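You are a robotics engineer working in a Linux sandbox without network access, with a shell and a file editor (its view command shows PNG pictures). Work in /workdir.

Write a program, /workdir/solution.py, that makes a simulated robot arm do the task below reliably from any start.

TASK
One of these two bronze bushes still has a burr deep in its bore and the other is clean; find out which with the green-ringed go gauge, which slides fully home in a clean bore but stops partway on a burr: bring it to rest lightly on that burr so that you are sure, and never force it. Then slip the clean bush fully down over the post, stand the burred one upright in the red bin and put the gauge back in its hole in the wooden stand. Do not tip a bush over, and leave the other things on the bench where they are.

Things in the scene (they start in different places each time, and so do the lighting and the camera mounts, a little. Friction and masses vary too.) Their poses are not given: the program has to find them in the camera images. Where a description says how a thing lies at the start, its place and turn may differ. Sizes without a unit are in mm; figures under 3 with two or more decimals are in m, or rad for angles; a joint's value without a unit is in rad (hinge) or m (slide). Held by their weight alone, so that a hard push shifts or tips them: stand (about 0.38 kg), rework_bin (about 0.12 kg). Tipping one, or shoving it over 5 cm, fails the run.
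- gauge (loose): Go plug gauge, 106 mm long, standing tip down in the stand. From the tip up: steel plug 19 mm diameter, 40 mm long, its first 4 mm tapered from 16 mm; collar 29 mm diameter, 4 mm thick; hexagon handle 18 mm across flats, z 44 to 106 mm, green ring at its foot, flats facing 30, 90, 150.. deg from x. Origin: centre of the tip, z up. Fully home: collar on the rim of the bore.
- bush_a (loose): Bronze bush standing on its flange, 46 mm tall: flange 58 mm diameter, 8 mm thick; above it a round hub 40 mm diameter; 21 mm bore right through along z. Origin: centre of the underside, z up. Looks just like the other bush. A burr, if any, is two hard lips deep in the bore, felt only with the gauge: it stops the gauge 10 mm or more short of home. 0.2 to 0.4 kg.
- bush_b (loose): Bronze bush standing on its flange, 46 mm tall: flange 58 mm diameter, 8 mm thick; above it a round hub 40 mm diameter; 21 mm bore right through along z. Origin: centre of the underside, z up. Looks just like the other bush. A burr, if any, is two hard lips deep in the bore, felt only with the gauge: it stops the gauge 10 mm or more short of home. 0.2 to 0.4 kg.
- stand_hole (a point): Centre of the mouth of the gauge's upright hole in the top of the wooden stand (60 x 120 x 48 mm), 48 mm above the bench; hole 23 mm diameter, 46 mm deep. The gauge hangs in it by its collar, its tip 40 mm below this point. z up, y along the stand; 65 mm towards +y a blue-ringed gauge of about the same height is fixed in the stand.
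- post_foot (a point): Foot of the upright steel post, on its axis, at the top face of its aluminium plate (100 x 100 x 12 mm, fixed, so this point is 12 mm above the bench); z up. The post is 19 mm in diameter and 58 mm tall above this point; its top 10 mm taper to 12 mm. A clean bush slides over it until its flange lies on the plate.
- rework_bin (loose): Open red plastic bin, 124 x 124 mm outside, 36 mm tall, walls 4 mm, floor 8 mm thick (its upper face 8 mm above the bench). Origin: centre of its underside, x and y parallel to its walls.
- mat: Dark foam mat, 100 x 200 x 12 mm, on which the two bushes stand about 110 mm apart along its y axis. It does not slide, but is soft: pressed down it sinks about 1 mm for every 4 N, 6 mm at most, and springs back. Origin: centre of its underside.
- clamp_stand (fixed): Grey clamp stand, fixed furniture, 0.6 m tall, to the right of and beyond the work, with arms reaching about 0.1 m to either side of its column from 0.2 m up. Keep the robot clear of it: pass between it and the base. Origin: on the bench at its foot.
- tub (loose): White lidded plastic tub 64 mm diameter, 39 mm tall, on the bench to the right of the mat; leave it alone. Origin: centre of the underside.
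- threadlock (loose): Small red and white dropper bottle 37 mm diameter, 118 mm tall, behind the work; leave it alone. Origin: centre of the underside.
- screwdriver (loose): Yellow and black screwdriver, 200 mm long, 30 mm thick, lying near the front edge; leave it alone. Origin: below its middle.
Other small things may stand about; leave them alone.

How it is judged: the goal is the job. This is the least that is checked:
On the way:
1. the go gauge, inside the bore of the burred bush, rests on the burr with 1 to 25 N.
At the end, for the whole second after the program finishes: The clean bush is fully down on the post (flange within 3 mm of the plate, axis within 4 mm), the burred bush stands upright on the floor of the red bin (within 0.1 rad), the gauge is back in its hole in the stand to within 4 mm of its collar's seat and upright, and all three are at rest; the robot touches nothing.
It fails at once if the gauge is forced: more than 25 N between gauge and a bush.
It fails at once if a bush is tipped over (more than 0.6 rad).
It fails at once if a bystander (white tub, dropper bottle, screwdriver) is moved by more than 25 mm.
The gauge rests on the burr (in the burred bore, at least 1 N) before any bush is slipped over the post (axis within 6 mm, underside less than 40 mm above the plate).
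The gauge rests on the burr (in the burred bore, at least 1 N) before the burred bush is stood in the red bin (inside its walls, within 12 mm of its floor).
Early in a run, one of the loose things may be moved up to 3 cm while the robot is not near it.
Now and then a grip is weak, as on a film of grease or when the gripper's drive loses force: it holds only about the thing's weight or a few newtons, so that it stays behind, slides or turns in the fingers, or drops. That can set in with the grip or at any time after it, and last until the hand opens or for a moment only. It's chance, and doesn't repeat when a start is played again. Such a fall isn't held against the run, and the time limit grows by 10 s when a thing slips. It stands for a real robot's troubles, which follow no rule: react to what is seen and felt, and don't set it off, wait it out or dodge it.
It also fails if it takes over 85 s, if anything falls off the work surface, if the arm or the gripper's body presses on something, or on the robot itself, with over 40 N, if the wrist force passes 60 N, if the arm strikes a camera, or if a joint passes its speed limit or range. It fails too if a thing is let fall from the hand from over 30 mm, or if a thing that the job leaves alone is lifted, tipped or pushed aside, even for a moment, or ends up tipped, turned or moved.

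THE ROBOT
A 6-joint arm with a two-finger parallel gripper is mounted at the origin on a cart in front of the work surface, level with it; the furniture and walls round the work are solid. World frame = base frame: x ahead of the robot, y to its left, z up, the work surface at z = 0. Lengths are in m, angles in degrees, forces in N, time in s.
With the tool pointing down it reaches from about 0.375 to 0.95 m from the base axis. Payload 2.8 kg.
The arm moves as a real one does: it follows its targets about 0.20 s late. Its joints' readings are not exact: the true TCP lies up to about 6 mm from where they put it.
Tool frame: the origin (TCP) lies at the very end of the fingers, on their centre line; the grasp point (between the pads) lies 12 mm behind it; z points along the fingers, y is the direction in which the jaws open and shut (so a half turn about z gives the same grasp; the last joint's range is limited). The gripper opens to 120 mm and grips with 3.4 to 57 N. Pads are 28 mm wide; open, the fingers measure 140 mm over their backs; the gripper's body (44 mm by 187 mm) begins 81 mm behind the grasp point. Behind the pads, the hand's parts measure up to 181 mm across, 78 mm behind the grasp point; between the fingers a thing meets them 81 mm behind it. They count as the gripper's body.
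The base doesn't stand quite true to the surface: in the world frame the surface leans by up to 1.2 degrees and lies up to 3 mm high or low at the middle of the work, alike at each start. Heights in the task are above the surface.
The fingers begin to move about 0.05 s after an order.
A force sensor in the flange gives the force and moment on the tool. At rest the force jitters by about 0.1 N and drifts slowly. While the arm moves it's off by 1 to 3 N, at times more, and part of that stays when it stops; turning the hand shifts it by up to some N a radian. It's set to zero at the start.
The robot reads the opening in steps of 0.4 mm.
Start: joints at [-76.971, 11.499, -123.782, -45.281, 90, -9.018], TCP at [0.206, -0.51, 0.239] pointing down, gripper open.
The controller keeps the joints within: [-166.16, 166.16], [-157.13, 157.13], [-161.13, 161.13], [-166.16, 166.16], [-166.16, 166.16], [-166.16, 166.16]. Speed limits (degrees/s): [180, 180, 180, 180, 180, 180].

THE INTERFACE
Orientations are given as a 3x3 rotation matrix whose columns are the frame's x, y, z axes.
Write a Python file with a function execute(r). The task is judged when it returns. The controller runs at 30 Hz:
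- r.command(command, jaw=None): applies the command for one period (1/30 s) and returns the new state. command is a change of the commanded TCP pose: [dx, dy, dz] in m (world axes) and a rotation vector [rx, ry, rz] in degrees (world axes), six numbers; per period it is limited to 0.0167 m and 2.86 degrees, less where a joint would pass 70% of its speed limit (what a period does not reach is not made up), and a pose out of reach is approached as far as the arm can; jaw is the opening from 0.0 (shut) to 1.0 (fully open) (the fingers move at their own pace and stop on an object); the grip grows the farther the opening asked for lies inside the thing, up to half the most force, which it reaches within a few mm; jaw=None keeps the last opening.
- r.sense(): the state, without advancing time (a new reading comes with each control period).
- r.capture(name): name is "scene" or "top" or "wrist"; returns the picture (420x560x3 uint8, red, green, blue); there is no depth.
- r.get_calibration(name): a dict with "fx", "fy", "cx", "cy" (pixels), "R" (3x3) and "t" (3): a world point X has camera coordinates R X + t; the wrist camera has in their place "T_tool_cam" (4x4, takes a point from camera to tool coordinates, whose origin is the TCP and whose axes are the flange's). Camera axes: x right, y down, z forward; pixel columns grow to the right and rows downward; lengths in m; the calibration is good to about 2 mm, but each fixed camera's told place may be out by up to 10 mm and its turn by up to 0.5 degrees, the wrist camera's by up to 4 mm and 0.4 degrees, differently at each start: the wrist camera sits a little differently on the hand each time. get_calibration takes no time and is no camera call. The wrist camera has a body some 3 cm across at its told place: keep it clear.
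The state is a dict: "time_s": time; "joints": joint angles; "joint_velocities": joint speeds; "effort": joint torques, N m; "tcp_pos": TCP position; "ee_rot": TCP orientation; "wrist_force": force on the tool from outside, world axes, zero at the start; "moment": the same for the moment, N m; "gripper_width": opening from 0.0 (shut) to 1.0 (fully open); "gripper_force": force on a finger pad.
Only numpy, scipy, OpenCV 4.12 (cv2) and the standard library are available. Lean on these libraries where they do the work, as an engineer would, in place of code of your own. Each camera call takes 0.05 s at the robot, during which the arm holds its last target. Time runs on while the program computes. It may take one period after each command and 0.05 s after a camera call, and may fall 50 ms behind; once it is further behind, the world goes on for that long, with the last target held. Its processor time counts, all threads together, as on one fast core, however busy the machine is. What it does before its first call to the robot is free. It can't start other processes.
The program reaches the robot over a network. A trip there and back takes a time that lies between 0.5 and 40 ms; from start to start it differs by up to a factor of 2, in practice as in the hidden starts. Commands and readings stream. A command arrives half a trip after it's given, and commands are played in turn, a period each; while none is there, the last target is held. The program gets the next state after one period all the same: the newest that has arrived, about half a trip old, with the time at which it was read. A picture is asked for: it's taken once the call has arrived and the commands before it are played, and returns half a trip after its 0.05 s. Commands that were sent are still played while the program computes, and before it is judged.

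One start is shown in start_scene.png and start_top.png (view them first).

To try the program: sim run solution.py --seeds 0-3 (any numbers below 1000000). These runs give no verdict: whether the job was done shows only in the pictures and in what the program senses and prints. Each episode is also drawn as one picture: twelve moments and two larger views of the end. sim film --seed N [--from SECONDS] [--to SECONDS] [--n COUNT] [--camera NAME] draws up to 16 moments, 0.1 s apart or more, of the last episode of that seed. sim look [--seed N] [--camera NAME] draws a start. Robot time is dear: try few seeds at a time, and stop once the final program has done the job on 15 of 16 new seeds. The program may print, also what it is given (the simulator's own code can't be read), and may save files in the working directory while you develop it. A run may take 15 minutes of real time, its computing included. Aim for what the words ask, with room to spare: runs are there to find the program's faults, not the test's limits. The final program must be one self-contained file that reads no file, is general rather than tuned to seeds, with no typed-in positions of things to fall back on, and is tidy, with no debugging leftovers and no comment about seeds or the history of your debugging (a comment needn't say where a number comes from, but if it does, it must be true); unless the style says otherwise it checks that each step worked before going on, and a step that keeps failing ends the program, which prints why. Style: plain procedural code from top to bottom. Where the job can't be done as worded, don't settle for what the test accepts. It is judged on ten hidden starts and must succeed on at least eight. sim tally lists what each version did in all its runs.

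View /workdir/start_scene.png

View /workdir/start_top.png

```bash
cd /workdir; ls -la; sim --help; sim run --help; sim look --help; sim film --help; nproc; python3 -c "import numpy, scipy, cv2; print(numpy.__version__, scipy.__version__, cv2.__version__)"
```

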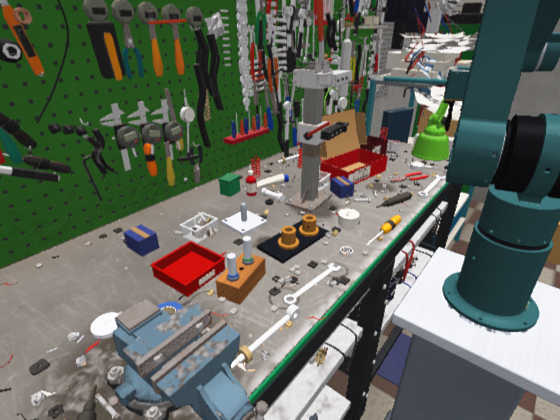

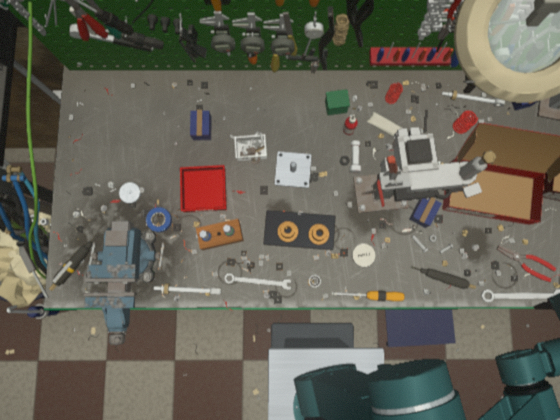

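```text
total 776
drwxr-xr-x  3 agent agent   4096 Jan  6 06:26 .
drwxr-xr-x 23 root  root    4096 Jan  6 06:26 ..
drwxr-xr-x  2 agent agent   4096 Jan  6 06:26 pics
-rw-r--r--  1 agent agent 406691 Jan  1  1970 start_scene.png
-rw-r--r--  1 agent agent 369014 Jan  1  1970 start_top.png
usage: sim [-h] {run,look,film,tally} ...

positional arguments:
  {run,look,film,tally}

options:
  -h, --help            show this help message and exit
usage: sim run [-h] [--seeds SEEDS] [--film] program

positional arguments:
  program

options:
  -h, --help     show this help message and exit
  --seeds SEEDS
  --film
usage: sim look [-h] [--seed SEED] [--camera CAMERA]

options:
  -h, --help       show this help message and exit
  --seed SEED
  --camera CAMERA
usage: sim film [-h] [--seed SEED] [--from START] [--to STOP] [--n N]
                [--camera CAMERA]

options:
  -h, --help       show this help message and exit
  --seed SEED
  --from START
  --to STOP
  --n N
  --camera CAMERA
4
2.3.5 1.16.1 4.12.0
```

```bash
cd /workdir; for s in 1 2 3; do sim look --seed $s --camera top; done; sim look --seed 1 --camera wrist; sim look --seed 1; ls pics; sim tally
```

```text
picture: /workdir/pics/look_1.png
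picture: /workdir/pics/look_2.png
picture: /workdir/pics/look_3.png
picture: /workdir/pics/look_4.png
picture: /workdir/pics/look_5.png
look_1.png
look_2.png
look_3.png
look_4.png
look_5.png
no runs yet
```

View /workdir/pics/look_1.png

View /workdir/pics/look_2.png

View /workdir/pics/look_3.png

View /workdir/pics/look_4.png

View /workdir/pics/look_5.png

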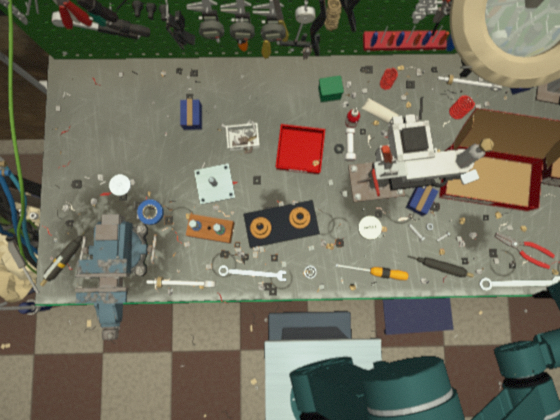

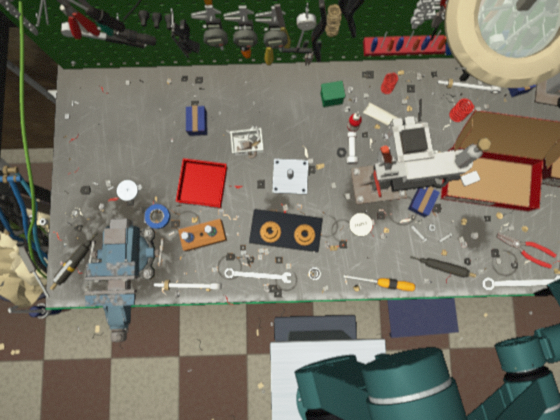

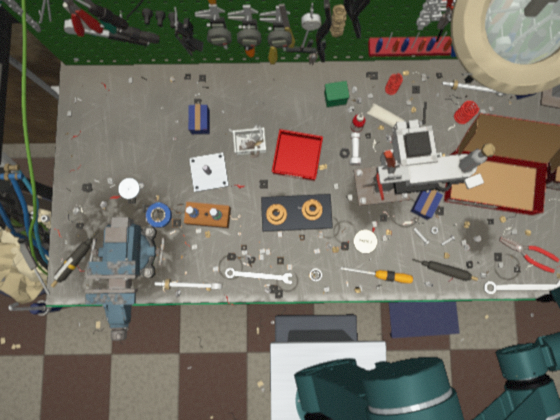

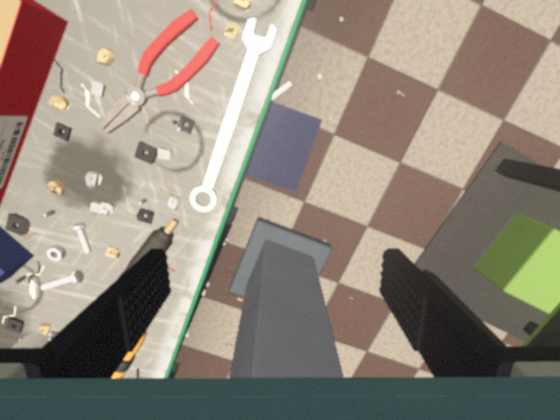

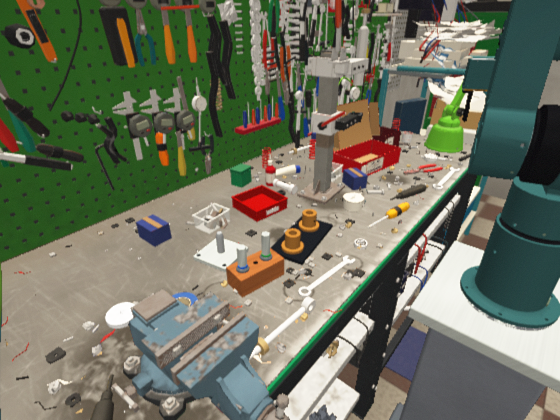

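```bash
cd /workdir; mkdir -p dev; cat > dev/p0.py <<'E'
import numpy as np, cv2, pickle
np.set_printoptions(precision=4, suppress=True)
def execute(r):
    print(r.sense())
    d={}
    for n in ("scene","top","wrist"):
        print(n, r.get_calibration(n))
        d[n]=(r.capture(n), r.get_calibration(n))
    pickle.dump(d,open("/workdir/dev/p0.pkl","wb"))
    print(r.sense())
E
sim run dev/p0.py --seeds 1; ls dev
```

```text
seed 1: ran (1.47 s)
  peaks (forces smoothed over 0.04 s; joint_speed as a share of its limit): {'wrist_N': 1.05, 'joint_speed': 0.01}
  printed:
    {'time_s': 0.0, 'joints': array([ -76.9676,   11.7893, -124.1659,  -45.007 ,   90.0037,   -9.0178]), 'joint_velocities': array([-0.124 ,  0.906 , -1.4986,  1.0584,  0.2091,  0.1726]), 'effort': array([ -0.3401, -23.4491,  15.1259,  -3.7985,  -0.0073,   0.0046]), 'tcp_pos': array([ 0.2054, -0.5049,  0.2318]), 'ee_rot': array([[ 0.3754, -0.9269, -0.0037],
           [-0.9267, -0.3754,  0.0161],
           [-0.0163, -0.0027, -0.9999]]), 'wrist_force': array([0., 0., 0.]), 'moment': array([0.0078, 0.0052, 0.0029]), 'gripper_force': 0.0, 'gripper_width': 0.9997834776815455}
    scene {'fx': 339.64206718405825, 'fy': 339.64206718405825, 'cx': 277.5669140318974, 'cy': 210.93023440270912, 'R': array([[-0.7646, -0.6443, -0.0138],
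           [-0.3076,  0.3836, -0.8708],
           [ 0.5664, -0.6616, -0.4915]]), 't': array([0.4996, 0.1755, 0.7273])}
    top {'fx': 498.1902730680743, 'fy': 498.1902730680743, 'cx': 290.49947980473854, 'cy': 202.13515216306004, 'R': array([[-0.0191, -0.9998,  0.0092],
           [-0.9865,  0.0173, -0.1626],
           [ 0.1624, -0.0121, -0.9866]]), 't': array([0.1025, 0.5156, 1.3279])}
    wrist {'fx': 311.37615865042955, 'fy': 311.37615865042955, 'cx': 280.7850131602667, 'cy': 213.8208831305056, 'T_tool_cam': array([[-0.0007, -0.9594, -0.282 ,  0.0787],
           [ 1.    , -0.0007, -0.0002,  0.0005],
           [-0.    , -0.282 ,  0.9594, -0.1626],
           [ 0.    ,  0.    ,  0.    ,  1.    ]])}
    {'time_s': 0.175, 'joints': array([ -76.9686,   11.7922, -124.1722,  -45.0005,   90.001 ,   -9.0171]), 'joint_velocities': array([ 0.1416,  0.4075, -0.3171,  0.135 , -0.1567,  0.1468]), 'effort': array([ -0.3494, -23.4487,  15.1222,  -3.7897,  -0.0033,   0.0081]), 'tcp_pos': array([ 0.2053, -0.5048,  0.2317]), 'ee_rot': array([[ 0.3754, -0.9269, -0.0038],
           [-0.9267, -0.3754,  0.0164],
           [-0.0166, -0.0027, -0.9999]]), 'wrist_force': array([0.0619, 0.9212, 0.0292]), 'moment': array([0.003 , 0.0024, 0.0102]), 'gripper_force': 0.0, 'gripper_width': 0.9997834776815455}
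1 run
p0.pkl
p0.py
```

```bash
cd /workdir; cat > dev/v.py <<'E'
import pickle,cv2,numpy as np
d=pickle.load(open('dev/p0.pkl','rb'))
im,c=d['top']
def proj(c,X):
    p=c['R']@np.array(X)+c['t']; return np.array([c['fx']*p[0]/p[2]+c['cx'],c['fy']*p[1]/p[2]+c['cy']])
out=[]
for n,(x0,y0,w,h) in (('top',(160,80,360,240)),('scene',(120,60,360,240))):
    im,c=d[n]; s=4
    b=cv2.resize(im[y0:y0+h,x0:x0+w,::-1],None,fx=s,fy=s,interpolation=cv2.INTER_CUBIC).copy()
    for x in np.arange(.3,.91,.1):
        for y in np.arange(-.4,.51,.1):
            p=(proj(c,[x,y,0])-[x0,y0]+.5)*s
            cv2.circle(b,tuple(p.astype(int)),3,(255,0,255),-1); cv2.putText(b,f"{x:.1f},{y:.1f}",tuple(p.astype(int)),0,.4,(255,255,0))
    cv2.imwrite(f'dev/{n}.png',b)
E
python3 dev/v.py
```

View /workdir/dev/top.png

View /workdir/dev/scene.png

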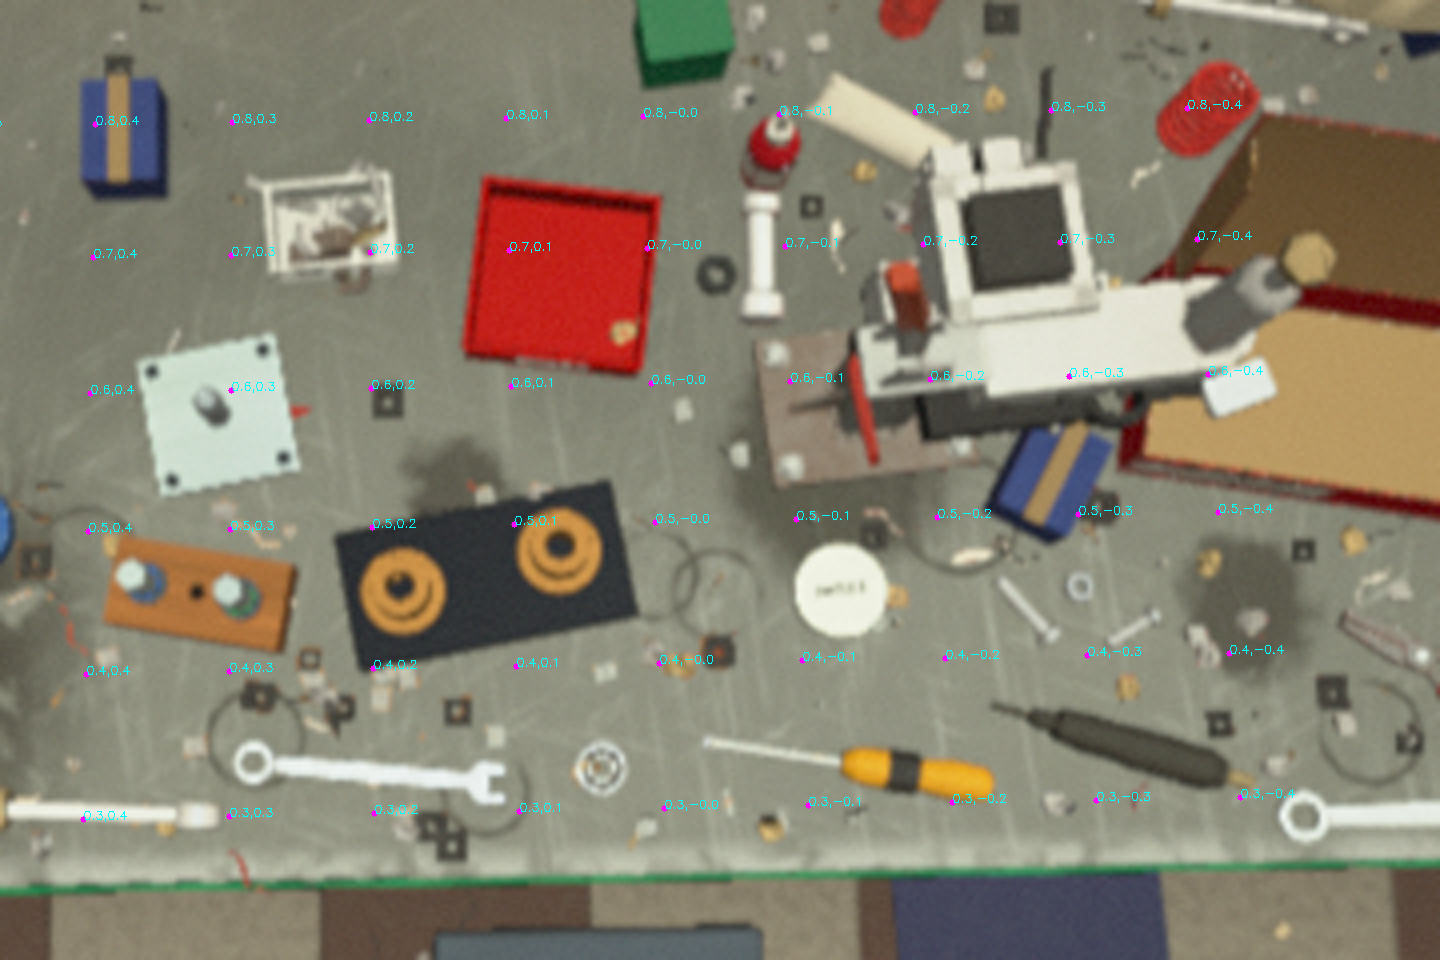

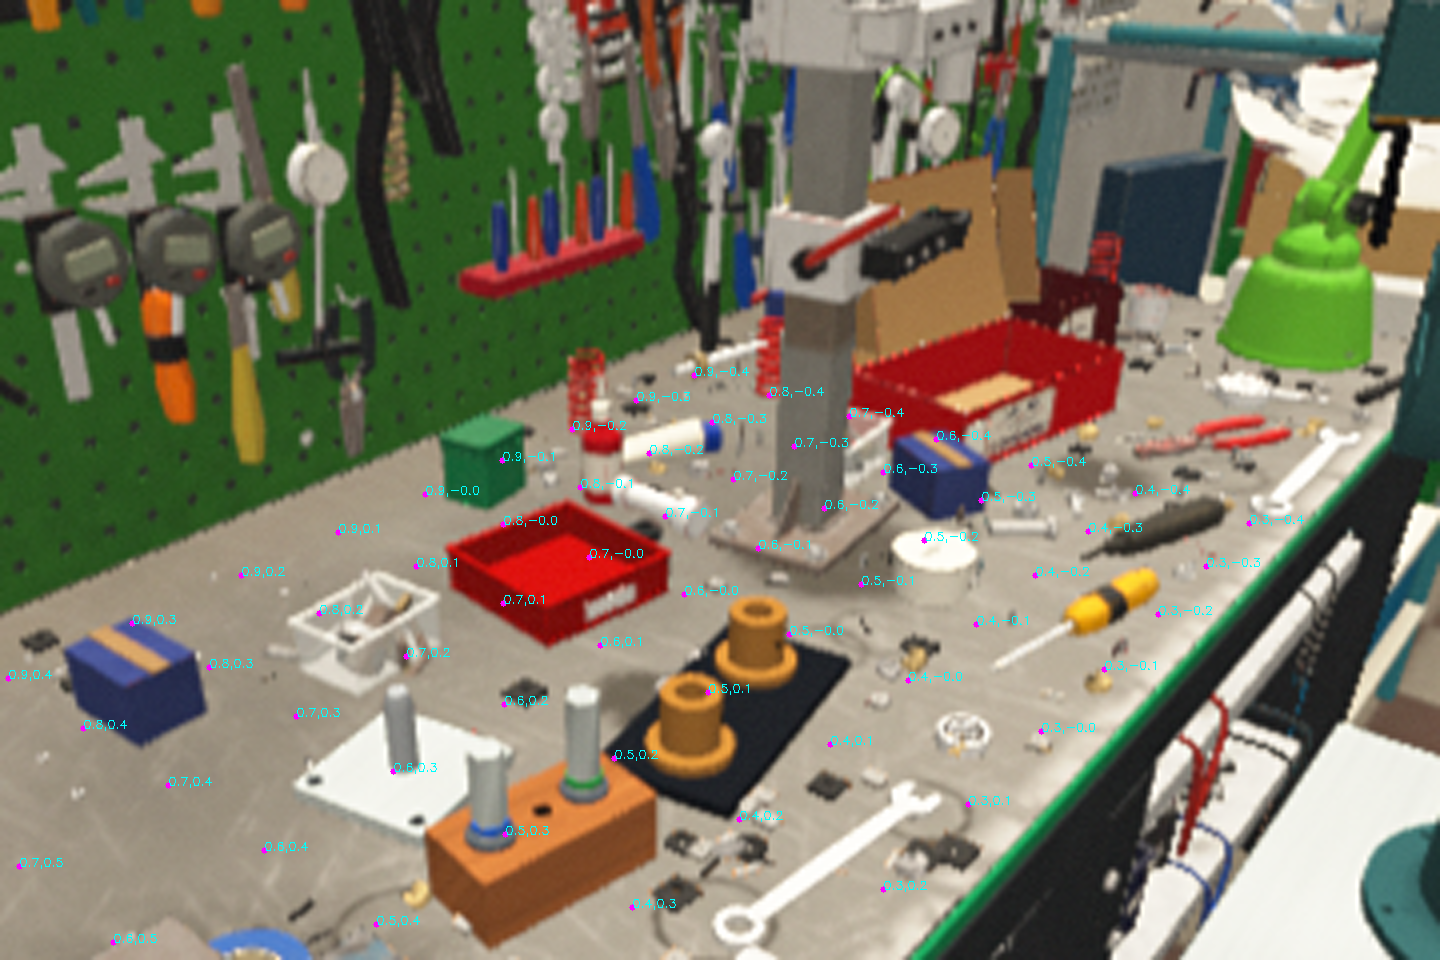

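```bash
cd /workdir; cat > dev/lib.py <<'E'
import numpy as np, cv2, pickle
from scipy.spatial.transform import Rotation as Rot
np.set_printoptions(precision=4, suppress=True, linewidth=160)
def down(yaw):
    a=np.radians(yaw); return np.array([[np.cos(a),np.sin(a),0],[np.sin(a),-np.cos(a),0],[0,0,-1.]])
class A:
    def __init__(s,r):
        s.r=r; s.s=r.sense(); s.p=s.s['tcp_pos'].copy(); s.R=s.s['ee_rot'].copy(); s.log=[]; s.shots=[]
        s.cal={n:r.get_calibration(n) for n in ('top','scene','wrist')}
    def step(s,p=None,R=None,jaw=None):
        p=s.p if p is None else p; R=s.R if R is None else R
        s.s=s.r.command(np.r_[p-s.p,Rot.from_matrix(R@s.R.T).as_rotvec(degrees=True)],jaw)
        s.p=np.array(p,float); s.R=R; s.log.append((s.p.copy(),s.R.copy(),s.s))
    def move(s,p,yaw=None,v=.3,w=60,jaw=None):
        p0,R0=s.p.copy(),s.R.copy(); R=R0 if yaw is None else down(yaw); p=np.array(p,float)
        rv=Rot.from_matrix(R@R0.T).as_rotvec()
        T=max(1.5*np.linalg.norm(p-p0)/v,1.5*np.degrees(np.linalg.norm(rv))/w,.3); n=int(np.ceil(T*30))
        for i in range(1,n+1):
            u=i/n; u=u*u*(3-2*u); s.step(p0+u*(p-p0),Rot.from_rotvec(rv*u).as_matrix()@R0,jaw)
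    def wait(s,t,jaw=None):
        for i in range(int(round(t*30))): s.step(jaw=jaw)
    def shot(s,tag,n='wrist'):
        im=s.r.capture(n); s.step(); s.shots.append((tag,n,im,s.s)); 
        print(tag,round(s.s['time_s'],2),s.s['tcp_pos'],(s.s['tcp_pos']-s.p)*1e3,Rot.from_matrix(s.s['ee_rot']@s.R.T).as_rotvec(degrees=True),s.s['wrist_force'],s.s['joints'])
    def enter(s):
        p0=s.p.copy(); a0=np.arctan2(p0[1],p0[0]); r0=np.hypot(*p0[:2]); n=75
        for i in range(1,n+1):
            u=i/n; u=u*u*(3-2*u); a=a0+u*(np.radians(15)-a0); k=min(1,u*2); k=k*(2-k); rr=r0+k*(.40-r0)
            s.step(np.array([rr*np.cos(a),rr*np.sin(a),p0[2]]),down(np.degrees(a)*1-15*u) if i>10 else Rot.from_rotvec(Rot.from_matrix(down(np.degrees(a)-15*u)@s.R.T).as_rotvec()*i/10).as_matrix()@s.R)
    def save(s,f): pickle.dump(dict(log=s.log,shots=s.shots,cal=s.cal),open(f,'wb'))
E
cat dev/lib.py > dev/p1.py; cat >> dev/p1.py <<'E'
def execute(r):
    a=A(r); a.shot('top','top'); a.enter(); a.wait(.6); a.shot('in')
    for i,(p,y) in enumerate([((.46,.125,.2),0),((.46,.125,.12),0),((.46,.125,.12),60),((.46,.125,.12),-60),((.452,.18,.09),0),((.452,.18,.16),0),((.452,.295,.16),0),((.452,.295,.135),30),((.452,.295,.135),-30),((.585,.31,.15),0),((.585,.31,.10),0),((.68,.065,.15),0)]):
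        a.move(p,y); a.wait(.7); a.shot(f's{i}')
    for j in (.5,.33,.15,0):
        a.wait(1.,j); a.shot(f'j{j}'); print(a.s['gripper_width'])
    a.save('/workdir/dev/p1.pkl')
E
sim run dev/p1.py --seeds 1
cat > dev/mont.py <<'E'
import pickle,cv2,sys,numpy as np
d=pickle.load(open(sys.argv[1],'rb')); sh=d['shots']
idx=[int(i) for i in sys.argv[2].split(',')] if len(sys.argv)>2 else range(len(sh))
ims=[]
for i in idx:
    im=sh[i][2][:,:,::-1].copy(); cv2.putText(im,f"{i} {sh[i][0]}",(5,410),0,.6,(0,255,255),2); ims.append(im)
while len(ims)%3: ims.append(ims[0]*0)
cv2.imwrite('dev/m.png',np.vstack([np.hstack(ims[i:i+3]) for i in range(0,len(ims),3)]))
E
python3 dev/mont.py dev/p1.pkl 2,3,4,6,8,9,11,12,13,14,15,17
```

View /workdir/dev/m.png

```text
seed 1: ran (31.07 s)
  peaks (forces smoothed over 0.04 s; joint_speed as a share of its limit): {'wrist_N': 2.32, 'joint_speed': 0.33}
  printed:
    top 0.09 [ 0.2055 -0.5054  0.2324] [ 0.1308 -0.5258  0.6653] [-0.0959 -0.0235 -0.0015] [ 0.0915 -0.3008  1.1344] [ -76.9672   11.7647 -124.1257  -45.0408   90.005    -9.0159]
    in 3.28 [0.3872 0.0985 0.2389] [ 0.8695 -5.0115  7.146 ] [-0.1448 -1.0127 -0.019 ] [1.4392 3.6211 0.7119] [   1.9208   -9.2065 -145.8647  -47.6654   89.8212    1.9383]
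    s0 4.51 [0.4608 0.12   0.2067] [ 0.8122 -4.9616  6.6795] [-0.1568 -0.908  -0.0064] [ 0.5705  3.2839 -0.1493] [   4.2827    7.2735 -137.7137  -55.8808   89.7758    4.2874]
    s1 5.73 [0.4615 0.1202 0.1271] [ 1.5157 -4.8265  7.1288] [-0.1501 -0.9944  0.005 ] [1.1339 3.7266 1.2406] [   4.2927   22.437  -141.0092  -74.4267   89.7759    4.2858]
    s2 8.06 [0.4596 0.1199 0.1256] [-0.3795 -5.0801  5.5985] [ 0.7084 -0.4326 -0.0116] [-0.8271  5.9802  1.3172] [   3.8153   22.3544 -141.0913  -73.9245   90.678   -56.1703]
    s3 11.85 [0.4611 0.1201 0.1267] [ 1.0905 -4.8676  6.7429] [-0.8777 -0.3367 -0.0016] [ 1.0676 -0.246   0.5425] [   4.6386   22.1917 -140.4897  -72.946    89.0979   64.6381]
    s4 14.15 [0.4532 0.1751 0.0968] [ 1.2308 -4.9432  6.809 ] [-0.1633 -0.9427 -0.0078] [1.6107 3.7735 0.2327] [  11.0671   29.1802 -139.8403  -79.9144   89.6587   11.0722]
    s5 15.32 [0.453  0.1751 0.1665] [ 0.9873 -4.9409  6.4597] [-0.1584 -0.9186 -0.0044] [ 1.539   3.6207 -0.4289] [  11.0682   15.3524 -138.3359  -64.5595   89.6682   11.0701]
    s6 16.72 [0.4531 0.29   0.1668] [ 1.1096 -4.9766  6.7915] [-0.1365 -0.9339 -0.0141] [0.9917 3.5413 1.1664] [  23.6245   20.0598 -129.9887  -60.8494   89.5007   23.6351]
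    s7 18.28 [0.4531 0.2903 0.1418] [ 1.0668 -4.7176  6.7881] [ 0.3181 -0.8879  0.0157] [0.9175 4.5846 1.4699] [  23.454    24.0553 -130.8729  -65.8694   89.9386   -6.5622]
    s8 20.58 [0.4528 0.29   0.1409] [ 0.7514 -5.017   5.8717] [-0.6212 -0.6526  0.001 ] [1.364  1.5353 0.2047] [  23.7861   24.0622 -130.4364  -64.8453   89.1684   53.7826]
    s9 22.15 [0.586  0.3051 0.1568] [ 1.0073 -4.9148  6.783 ] [-0.1667 -0.943  -0.0051] [0.8584 3.7112 0.7049] [  20.1792   32.3092 -109.5806  -52.7174   89.5182   20.1808]
    s10 23.24 [0.5863 0.3052 0.107 ] [ 1.2927 -4.8445  7.0252] [-0.1482 -0.9584 -0.007 ] [1.65   3.9137 1.2314] [  20.1719   38.2788 -110.3143  -59.4416   89.5303   20.1754]
    s11 25.4 [0.681  0.0603 0.1567] [ 1.0132 -4.7359  6.6766] [-0.1404 -0.9299  0.0091] [1.4623 4.1982 0.7523] [  -2.1515   34.4001 -105.5357  -50.8704   89.8946   -2.1615]
    j0.5 26.49 [0.6811 0.0601 0.1567] [ 1.0873 -4.8596  6.7208] [-0.1403 -0.9355 -0.0017] [1.6871 4.1859 0.4078] [  -2.1619   34.4011 -105.5279  -50.8691   89.895    -2.161 ]
    0.5014490339773484
    j0.33 27.58 [0.6811 0.0601 0.1567] [ 1.0806 -4.8514  6.7277] [-0.1422 -0.9354  0.001 ] [1.5207 4.2027 0.4981] [  -2.1605   34.3999 -105.5285  -50.8686   89.8931   -2.1624]
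    0.3301465689540306
    j0.15 28.68 [0.6811 0.0601 0.1567] [ 1.0938 -4.8722  6.7442] [-0.1399 -0.9359 -0.0027] [1.7728 4.1931 0.435 ] [  -2.1631   34.399  -105.5266  -50.8662   89.8955   -2.1612]
    0.14950033311125915
    j0 29.77 [0.6811 0.0601 0.1567] [ 1.0857 -4.8781  6.7419] [-0.1432 -0.9357 -0.0006] [1.8135 4.3855 0.2845] [  -2.1624   34.3987 -105.5279  -50.867    89.8922   -2.1628]
    0.003114590273151232
seed 1 drawn, picture: /workdir/pics/film_2_1.png
1 run
```

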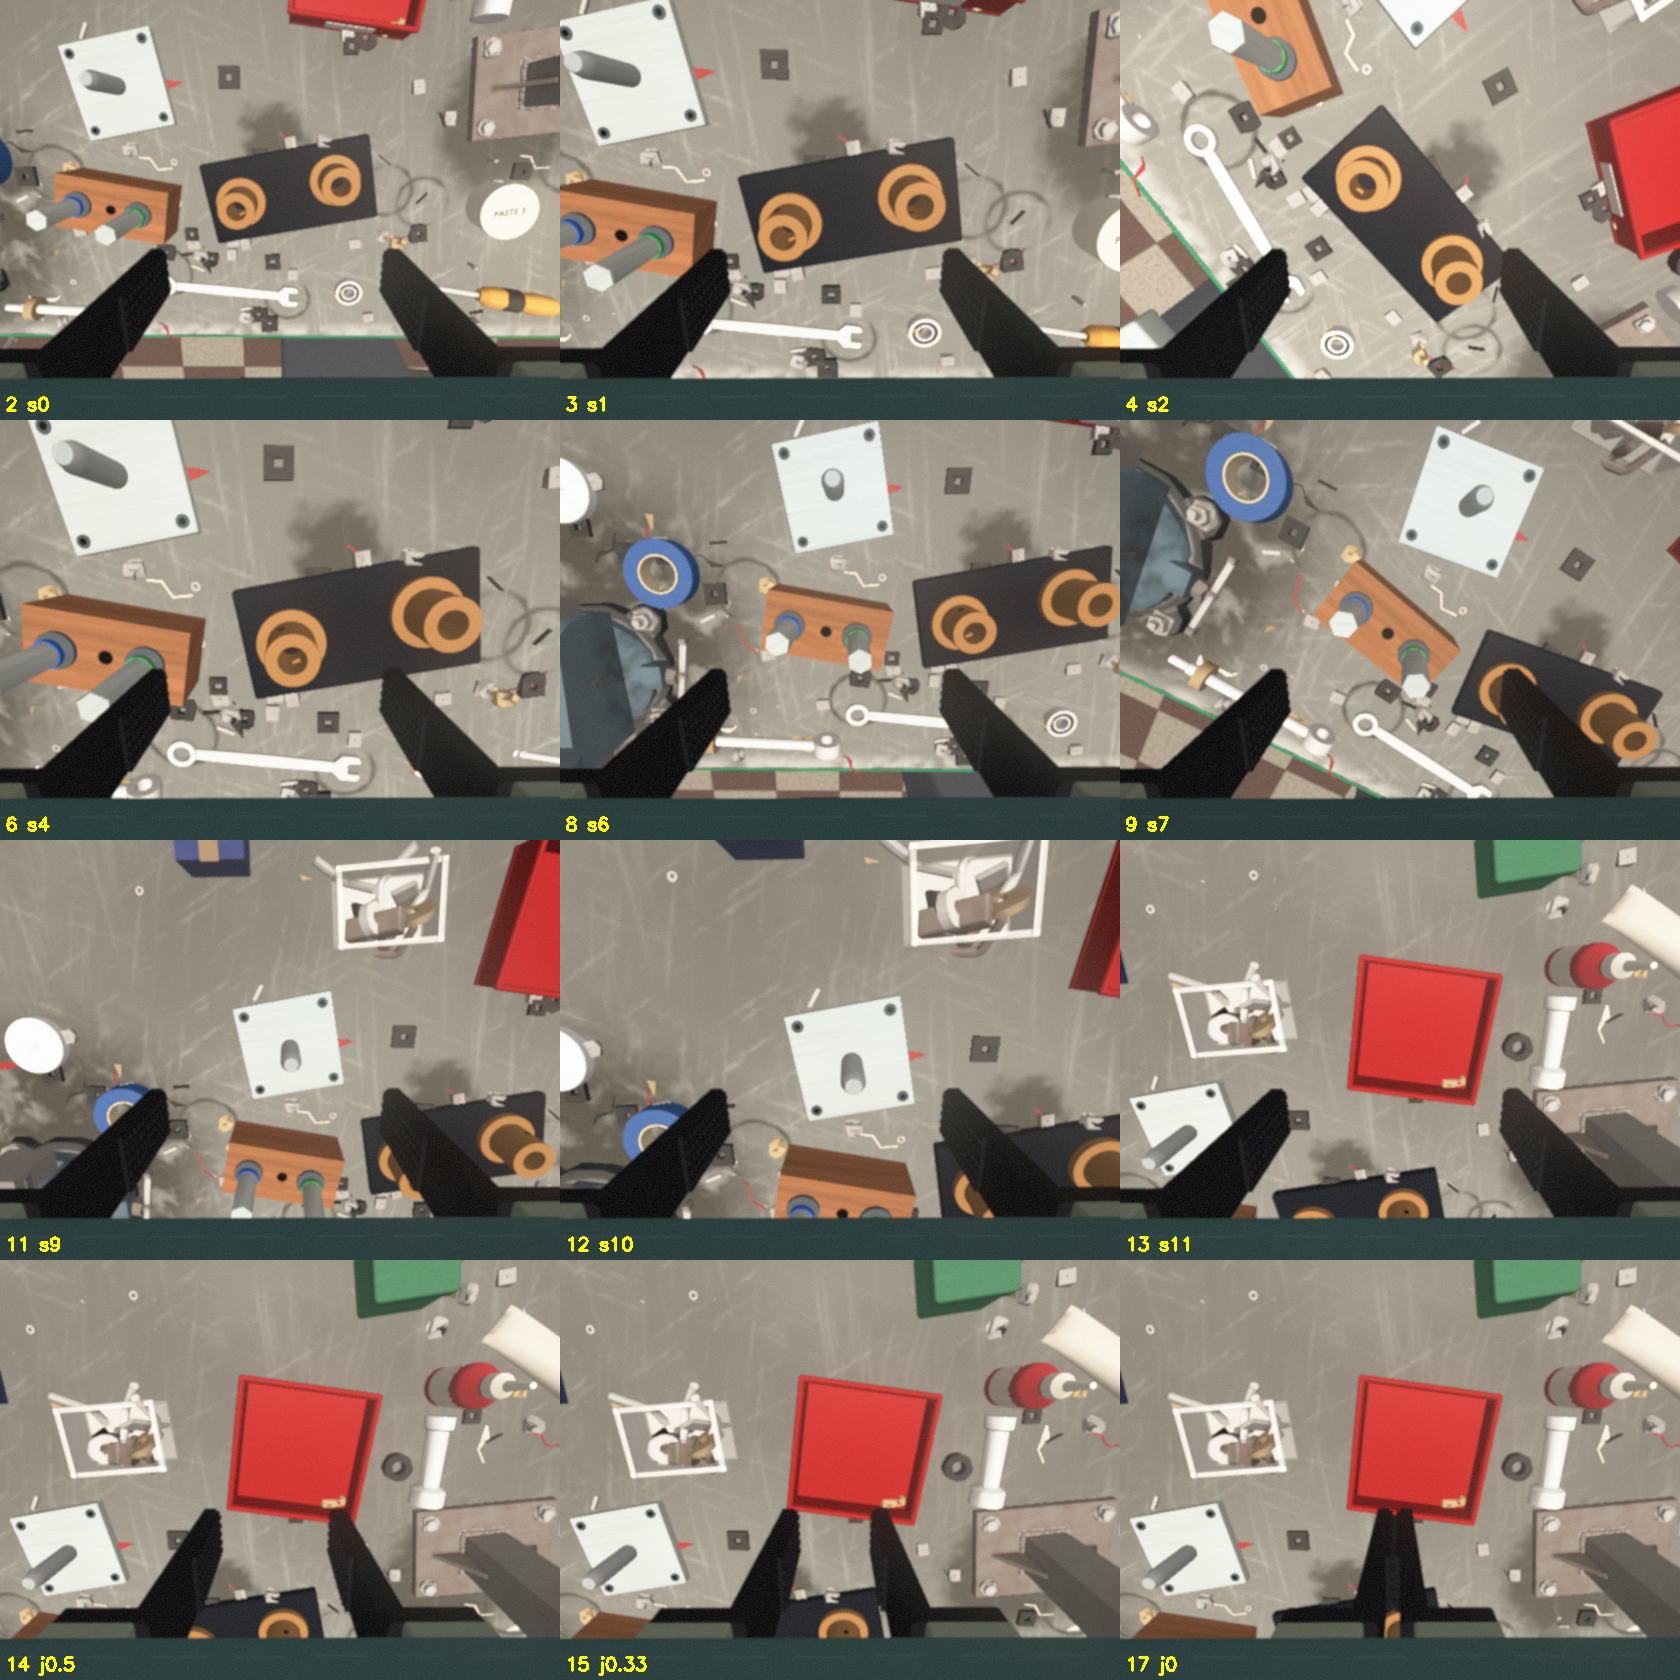

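```bash
cd /workdir; cat > dev/crop.py <<'E'
import pickle,cv2,sys,numpy as np
d=pickle.load(open(sys.argv[1],'rb')); sh=d['shots']; ims=[]
for a in sys.argv[2:]:
    i,x,y,*w=map(int,a.split(',')); w=w[0] if w else 65
    im=cv2.getRectSubPix(sh[i][2][:,:,::-1].copy(),(2*w+1,2*w+1),(x,y)); ims.append(cv2.resize(im,(520,520),interpolation=cv2.INTER_CUBIC))
while len(ims)%3: ims.append(ims[0]*0)
cv2.imwrite('dev/m.png',np.vstack([np.hstack(ims[i:i+3]) for i in range(0,len(ims),3)]))
E
python3 dev/crop.py dev/p1.pkl 6,292,230,50 6,435,195,55 8,298,228,40 9,295,250,40 12,290,220,75 17,275,270,40
```

View /workdir/dev/m.png

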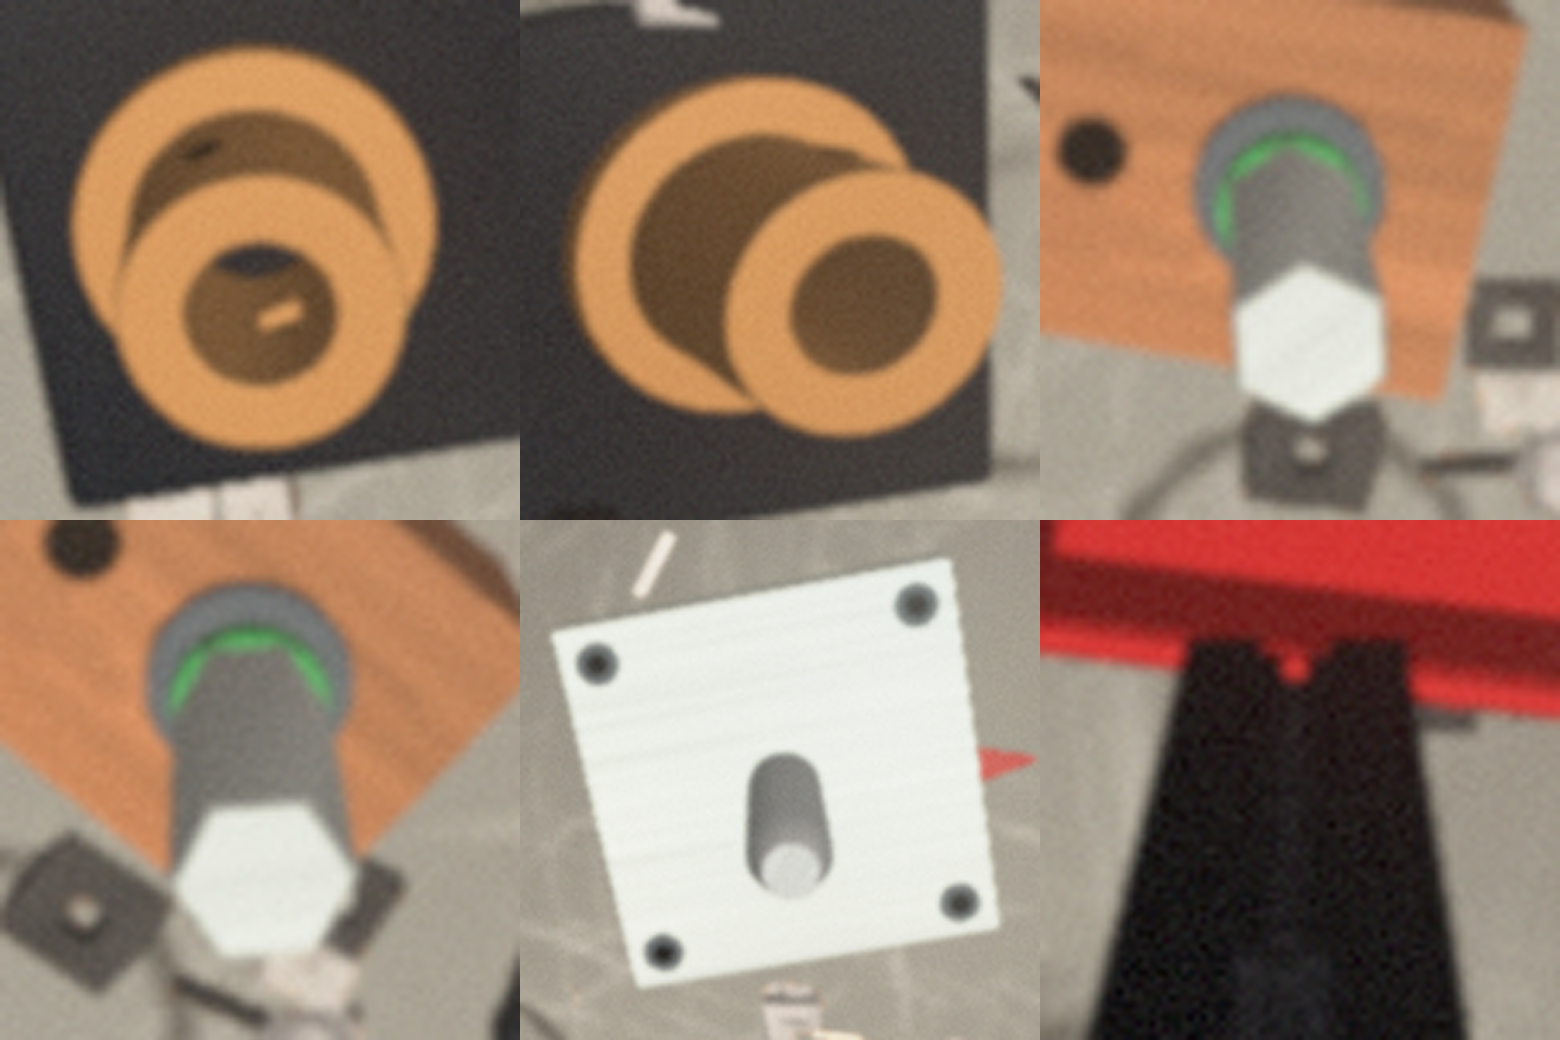

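```bash
cd /workdir; cat > dev/fit.py <<'E'
import numpy as np, cv2, pickle
from scipy.spatial.transform import Rotation as Rot
from scipy.optimize import least_squares
from scipy.ndimage import map_coordinates
np.set_printoptions(precision=2, suppress=True, linewidth=160)
def circle(r,z,n,sign):
    a=np.arange(n)*2*np.pi/n; d=np.c_[np.cos(a),np.sin(a),0*a]
    return np.c_[d*r+[0,0,z], np.cross([0,0,1],d)*sign]
def poly(k,half,z,m,sign):
    out=[]
    for i in range(k):
        a=2*np.pi*i/k; d=np.array([np.cos(a),np.sin(a),0]); t=np.cross([0,0,1],d)
        for s in np.linspace(-.7,.7,m)*half*np.tan(np.pi/k): out.append(np.r_[d*half+t*s+[0,0,z],t*sign])
    return np.array(out)
BUSH=np.vstack([circle(.0105,0,32,-1),circle(.02,0,48,1),circle(.029,-.038,48,1)])
HEX=poly(6,.009,0,6,1); PLATE=poly(4,.05,0,16,1); POST=circle(.006,0,24,1)
def proj(K,Rc,tc,X):
    p=(X-tc)@Rc; return p[...,:2]/p[...,2:]*K['fx']+[K['cx'],K['cy']]
def fit(ch,K,Rc,tc,M,q,free,ranges=(7,4,2,2)):
    q=np.array(q,float)
    def P(q,M=M):
        R=Rot.from_rotvec([q[5],q[6],0]).as_matrix()@Rot.from_rotvec([0,0,q[3]]).as_matrix()
        return proj(K,Rc,tc,M[:,:3]@R.T+q[:3]),proj(K,Rc,tc,(M[:,:3]+1e-4*M[:,3:])@R.T+q[:3])
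    for w in ranges:
        p,p2=P(q); t=p2-p; t/=np.linalg.norm(t,axis=1)[:,None]; n=np.c_[-t[:,1],t[:,0]]
        s=np.arange(-w-1,w+1.01,.25); xy=p[:,None]+s[None,:,None]*n[:,None]
        v=sum(map_coordinates(ch,[xy[...,1]+k*t[:,1:],xy[...,0]+k*t[:,:1]],order=1) for k in(-1,0,1))/3
        g=v[:,:-8]-v[:,8:]; s=s[4:-4]; i=g.argmax(1); ar=np.arange(len(g)); gm=g[ar,i]
        ok=(gm>15)&(i>0)&(i<len(s)-1); i=np.clip(i,1,len(s)-2)
        a,b,c=g[ar,i-1],g[ar,i],g[ar,i+1]; off=s[i]+.125*(a-c)/np.minimum(a-2*b+c,-1e-6)
        e=p+n*off[:,None]
        def res(x):
            qq=q.copy(); qq[free]=x; return (((P(qq)[0]-e)*n).sum(1)+qq[4])[ok]
        o=least_squares(res,q[free],loss='cauchy',f_scale=w*.12,x_scale=np.array([1e-3,1e-3,1e-3,.03,1,.03,.03])[free]); q[free]=o.x
    return q,(np.abs(o.fun)<.5).sum()/len(M),np.median(np.abs(o.fun))
def campose(s,T): return s['ee_rot']@T[:3,:3], s['tcp_pos']+s['ee_rot']@T[:3,3]
if __name__=='__main__':
    d=pickle.load(open('dev/p1.pkl','rb')); K=d['cal']['wrist']; T=K['T_tool_cam']
    obs=[]
    for nm,M,q0,free in (('A',BUSH,[.455,.178,.058,0,0,0,0],[0,1,2,4]),('B',BUSH,[.48,.068,.058,0,0,0,0],[0,1,2,4]),('plate',PLATE,[.584,.308,.012,.2,0,0,0],[0,1,2,3]),('hex',HEX,[.452,.287,.114,0.5,0,0,0],[0,1,3])):
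      for i,(tag,n,im,s) in enumerate(d['shots'][:14]):
        if n!='wrist': continue
        Rc,tc=campose(s,T); u=proj(K,Rc,tc,np.array(q0[:3]))
        if not(40<u[0]<520 and 30<u[1]<290): continue
        f=im.astype(np.float32); ch=f[...,0]-.5*f[...,2] if M is BUSH else f[...,2]
        best=max((fit(ch,K,Rc,tc,M,np.array(q0)+[dx,dy,0,0,0,0,0],free) for dx in(-.005,0,.005) for dy in(-.005,0,.005)),key=lambda o:o[1])
        print(nm,i,best[0][:3]*1e3,best[0][3:5],round(best[1],2),round(best[2],2))
        if best[1]>.55: obs.append((nm,i,(best[0][:3]-tc)@Rc,s))
    names=sorted({o[0] for o in obs})
    def res(x):
        T2=T.copy(); T2[:3,3]+=x[:3]*1e-3; T2[:3,:3]=Rot.from_rotvec(x[3:6],degrees=True).as_matrix()@T[:3,:3]; out=[]
        for nm,i,pc,s in obs:
            Rc,tc=campose(s,T2); X=x[6:].reshape(-1,3)[names.index(nm)]*1e-3; c=(X-tc)@Rc
            out.append(np.r_[(c[:2]/c[2]-pc[:2]/pc[2])*c[2]*1e3,(c[2]-pc[2])*1e3*(.2 if nm!='hex' else 0.001)])
        return np.r_[np.ravel(out),x[:3]/3*.2,x[3:6]/.3*.2]
    x0=np.r_[np.zeros(6),np.tile([500,200,50],len(names))]
    o=least_squares(res,x0); print(o.x[:6],names,o.x[6:].reshape(-1,3))
    for ob,rr in zip(obs,o.fun[:-6].reshape(-1,3)): print(ob[0],ob[1],rr*[1,1,5])
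E
python3 dev/fit.py
```

```text
A 1 [451.76 167.58  50.58] [0.   0.23] 0.67 0.23
A 2 [452.12 166.64  53.22] [0.   0.21] 0.7 0.19
A 3 [451.92 166.57  54.11] [0.   0.15] 0.62 0.13
A 4 [450.66 162.57  53.17] [0.   0.29] 0.62 0.17
A 5 [455.89 168.26  51.99] [0.  0.2] 0.71 0.2
A 6 [452.11 166.46  53.41] [0.   0.09] 0.66 0.16
A 7 [452.06 166.32  52.64] [0.   0.15] 0.65 0.22
A 8 [453.1  165.48  52.84] [0.   0.11] 0.73 0.13
A 9 [447.58 151.45  33.09] [0.   2.13] 0.28 0.12
A 10 [455.18 166.56  53.07] [0.   0.06] 0.67 0.11
B 1 [478.37  57.34  50.67] [0.   0.31] 0.63 0.12
B 2 [478.4   57.36  53.87] [0.   0.23] 0.77 0.18
B 3 [477.77  57.43  54.09] [0.  0.1] 0.73 0.15
B 4 [477.04  53.23  54.72] [0.   0.21] 0.84 0.12
B 5 [482.69  58.13  52.94] [0.   0.39] 0.52 0.15
B 6 [478.42  56.97  54.4 ] [ 0.   -0.01] 0.77 0.15
B 7 [478.64  57.1   54.6 ] [0.   0.11] 0.77 0.14
plate 2 [581.39 297.5    4.25] [0.19 0.  ] 1.0 0.05
plate 3 [580.64 290.01  23.53] [0.19 0.  ] 0.55 0.06
plate 6 [572.79 296.78  10.38] [-0.27  0.  ] 0.11 0.3
plate 7 [579.3  309.7    4.72] [0.19 0.  ] 0.53 0.08
plate 8 [582.5  295.33   5.02] [0.19 0.  ] 1.0 0.1
plate 9 [579.24 304.48   4.53] [0.19 0.  ] 0.52 0.05
plate 10 [584.73 296.55   5.43] [0.19 0.  ] 0.98 0.09
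plate 11 [582.02 295.03   5.14] [0.19 0.  ] 1.0 0.13
plate 12 [581.6  294.98   5.  ] [0.18 0.  ] 0.98 0.12
hex 1 [445.06 272.33 114.  ] [-0.62  0.  ] 0.56 0.43
hex 2 [447.24 272.49 114.  ] [0.37 0.  ] 0.5 0.49
hex 6 [447.46 280.35 114.  ] [0.71 0.  ] 0.19 0.06
hex 7 [446.98 273.33 114.  ] [1.59 0.  ] 0.44 0.38
hex 8 [448.17 275.5  114.  ] [0.73 0.  ] 0.58 0.45
hex 9 [447.32 274.42 114.  ] [0.69 0.  ] 0.5 0.49
hex 10 [450.28 275.52 114.  ] [0.48 0.  ] 0.44 0.49
[ 2.82  3.41  0.72 -0.07 -0.05  0.37] ['A', 'B', 'hex', 'plate'] [[455.09 163.19  53.46]
 [480.47  53.92  54.04]
 [448.52 272.02 107.63]
 [584.85 291.69   5.88]]
A 1 [-0.04 -0.22 -3.56]
A 2 [ 0.12  0.15 -0.87]
A 3 [ 0.26 -0.21 -0.05]
A 4 [ 0.03  0.26 -0.9 ]
A 5 [ 0.16 -0.16 -2.31]
A 6 [ 0.16 -0.12 -0.72]
A 7 [-0.04 -0.08 -1.49]
A 8 [-0.45  0.12 -1.09]
A 10 [-0.3  0.4 -0.8]
B 1 [-0.01  0.01 -3.8 ]
B 2 [ 0.19  0.24 -0.66]
B 3 [ 0.38 -0.33 -0.6 ]
B 4 [-0.26 -0.05  0.16]
B 6 [-0.17 -0.11 -0.16]
B 7 [-0.24  0.01  0.07]
plate 2 [ 0.47 -0.09 -2.37]
plate 8 [-0.5  -0.   -1.45]
plate 10 [-0.08  0.42 -1.03]
plate 11 [ 0.15  0.02 -1.37]
plate 12 [ 0.17 -0.24 -1.6 ]
hex 1 [ 0.02 -0.05  0.03]
hex 8 [-0.02  0.05  0.03]
numpy/_core/fromnumeric.py:3860: RuntimeWarning: Mean of empty slice.
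  return _methods._mean(a, axis=axis, dtype=dtype,
numpy/_core/_methods.py:144: RuntimeWarning: invalid value encountered in scalar divide
  ret = ret.dtype.type(ret / rcount)
```

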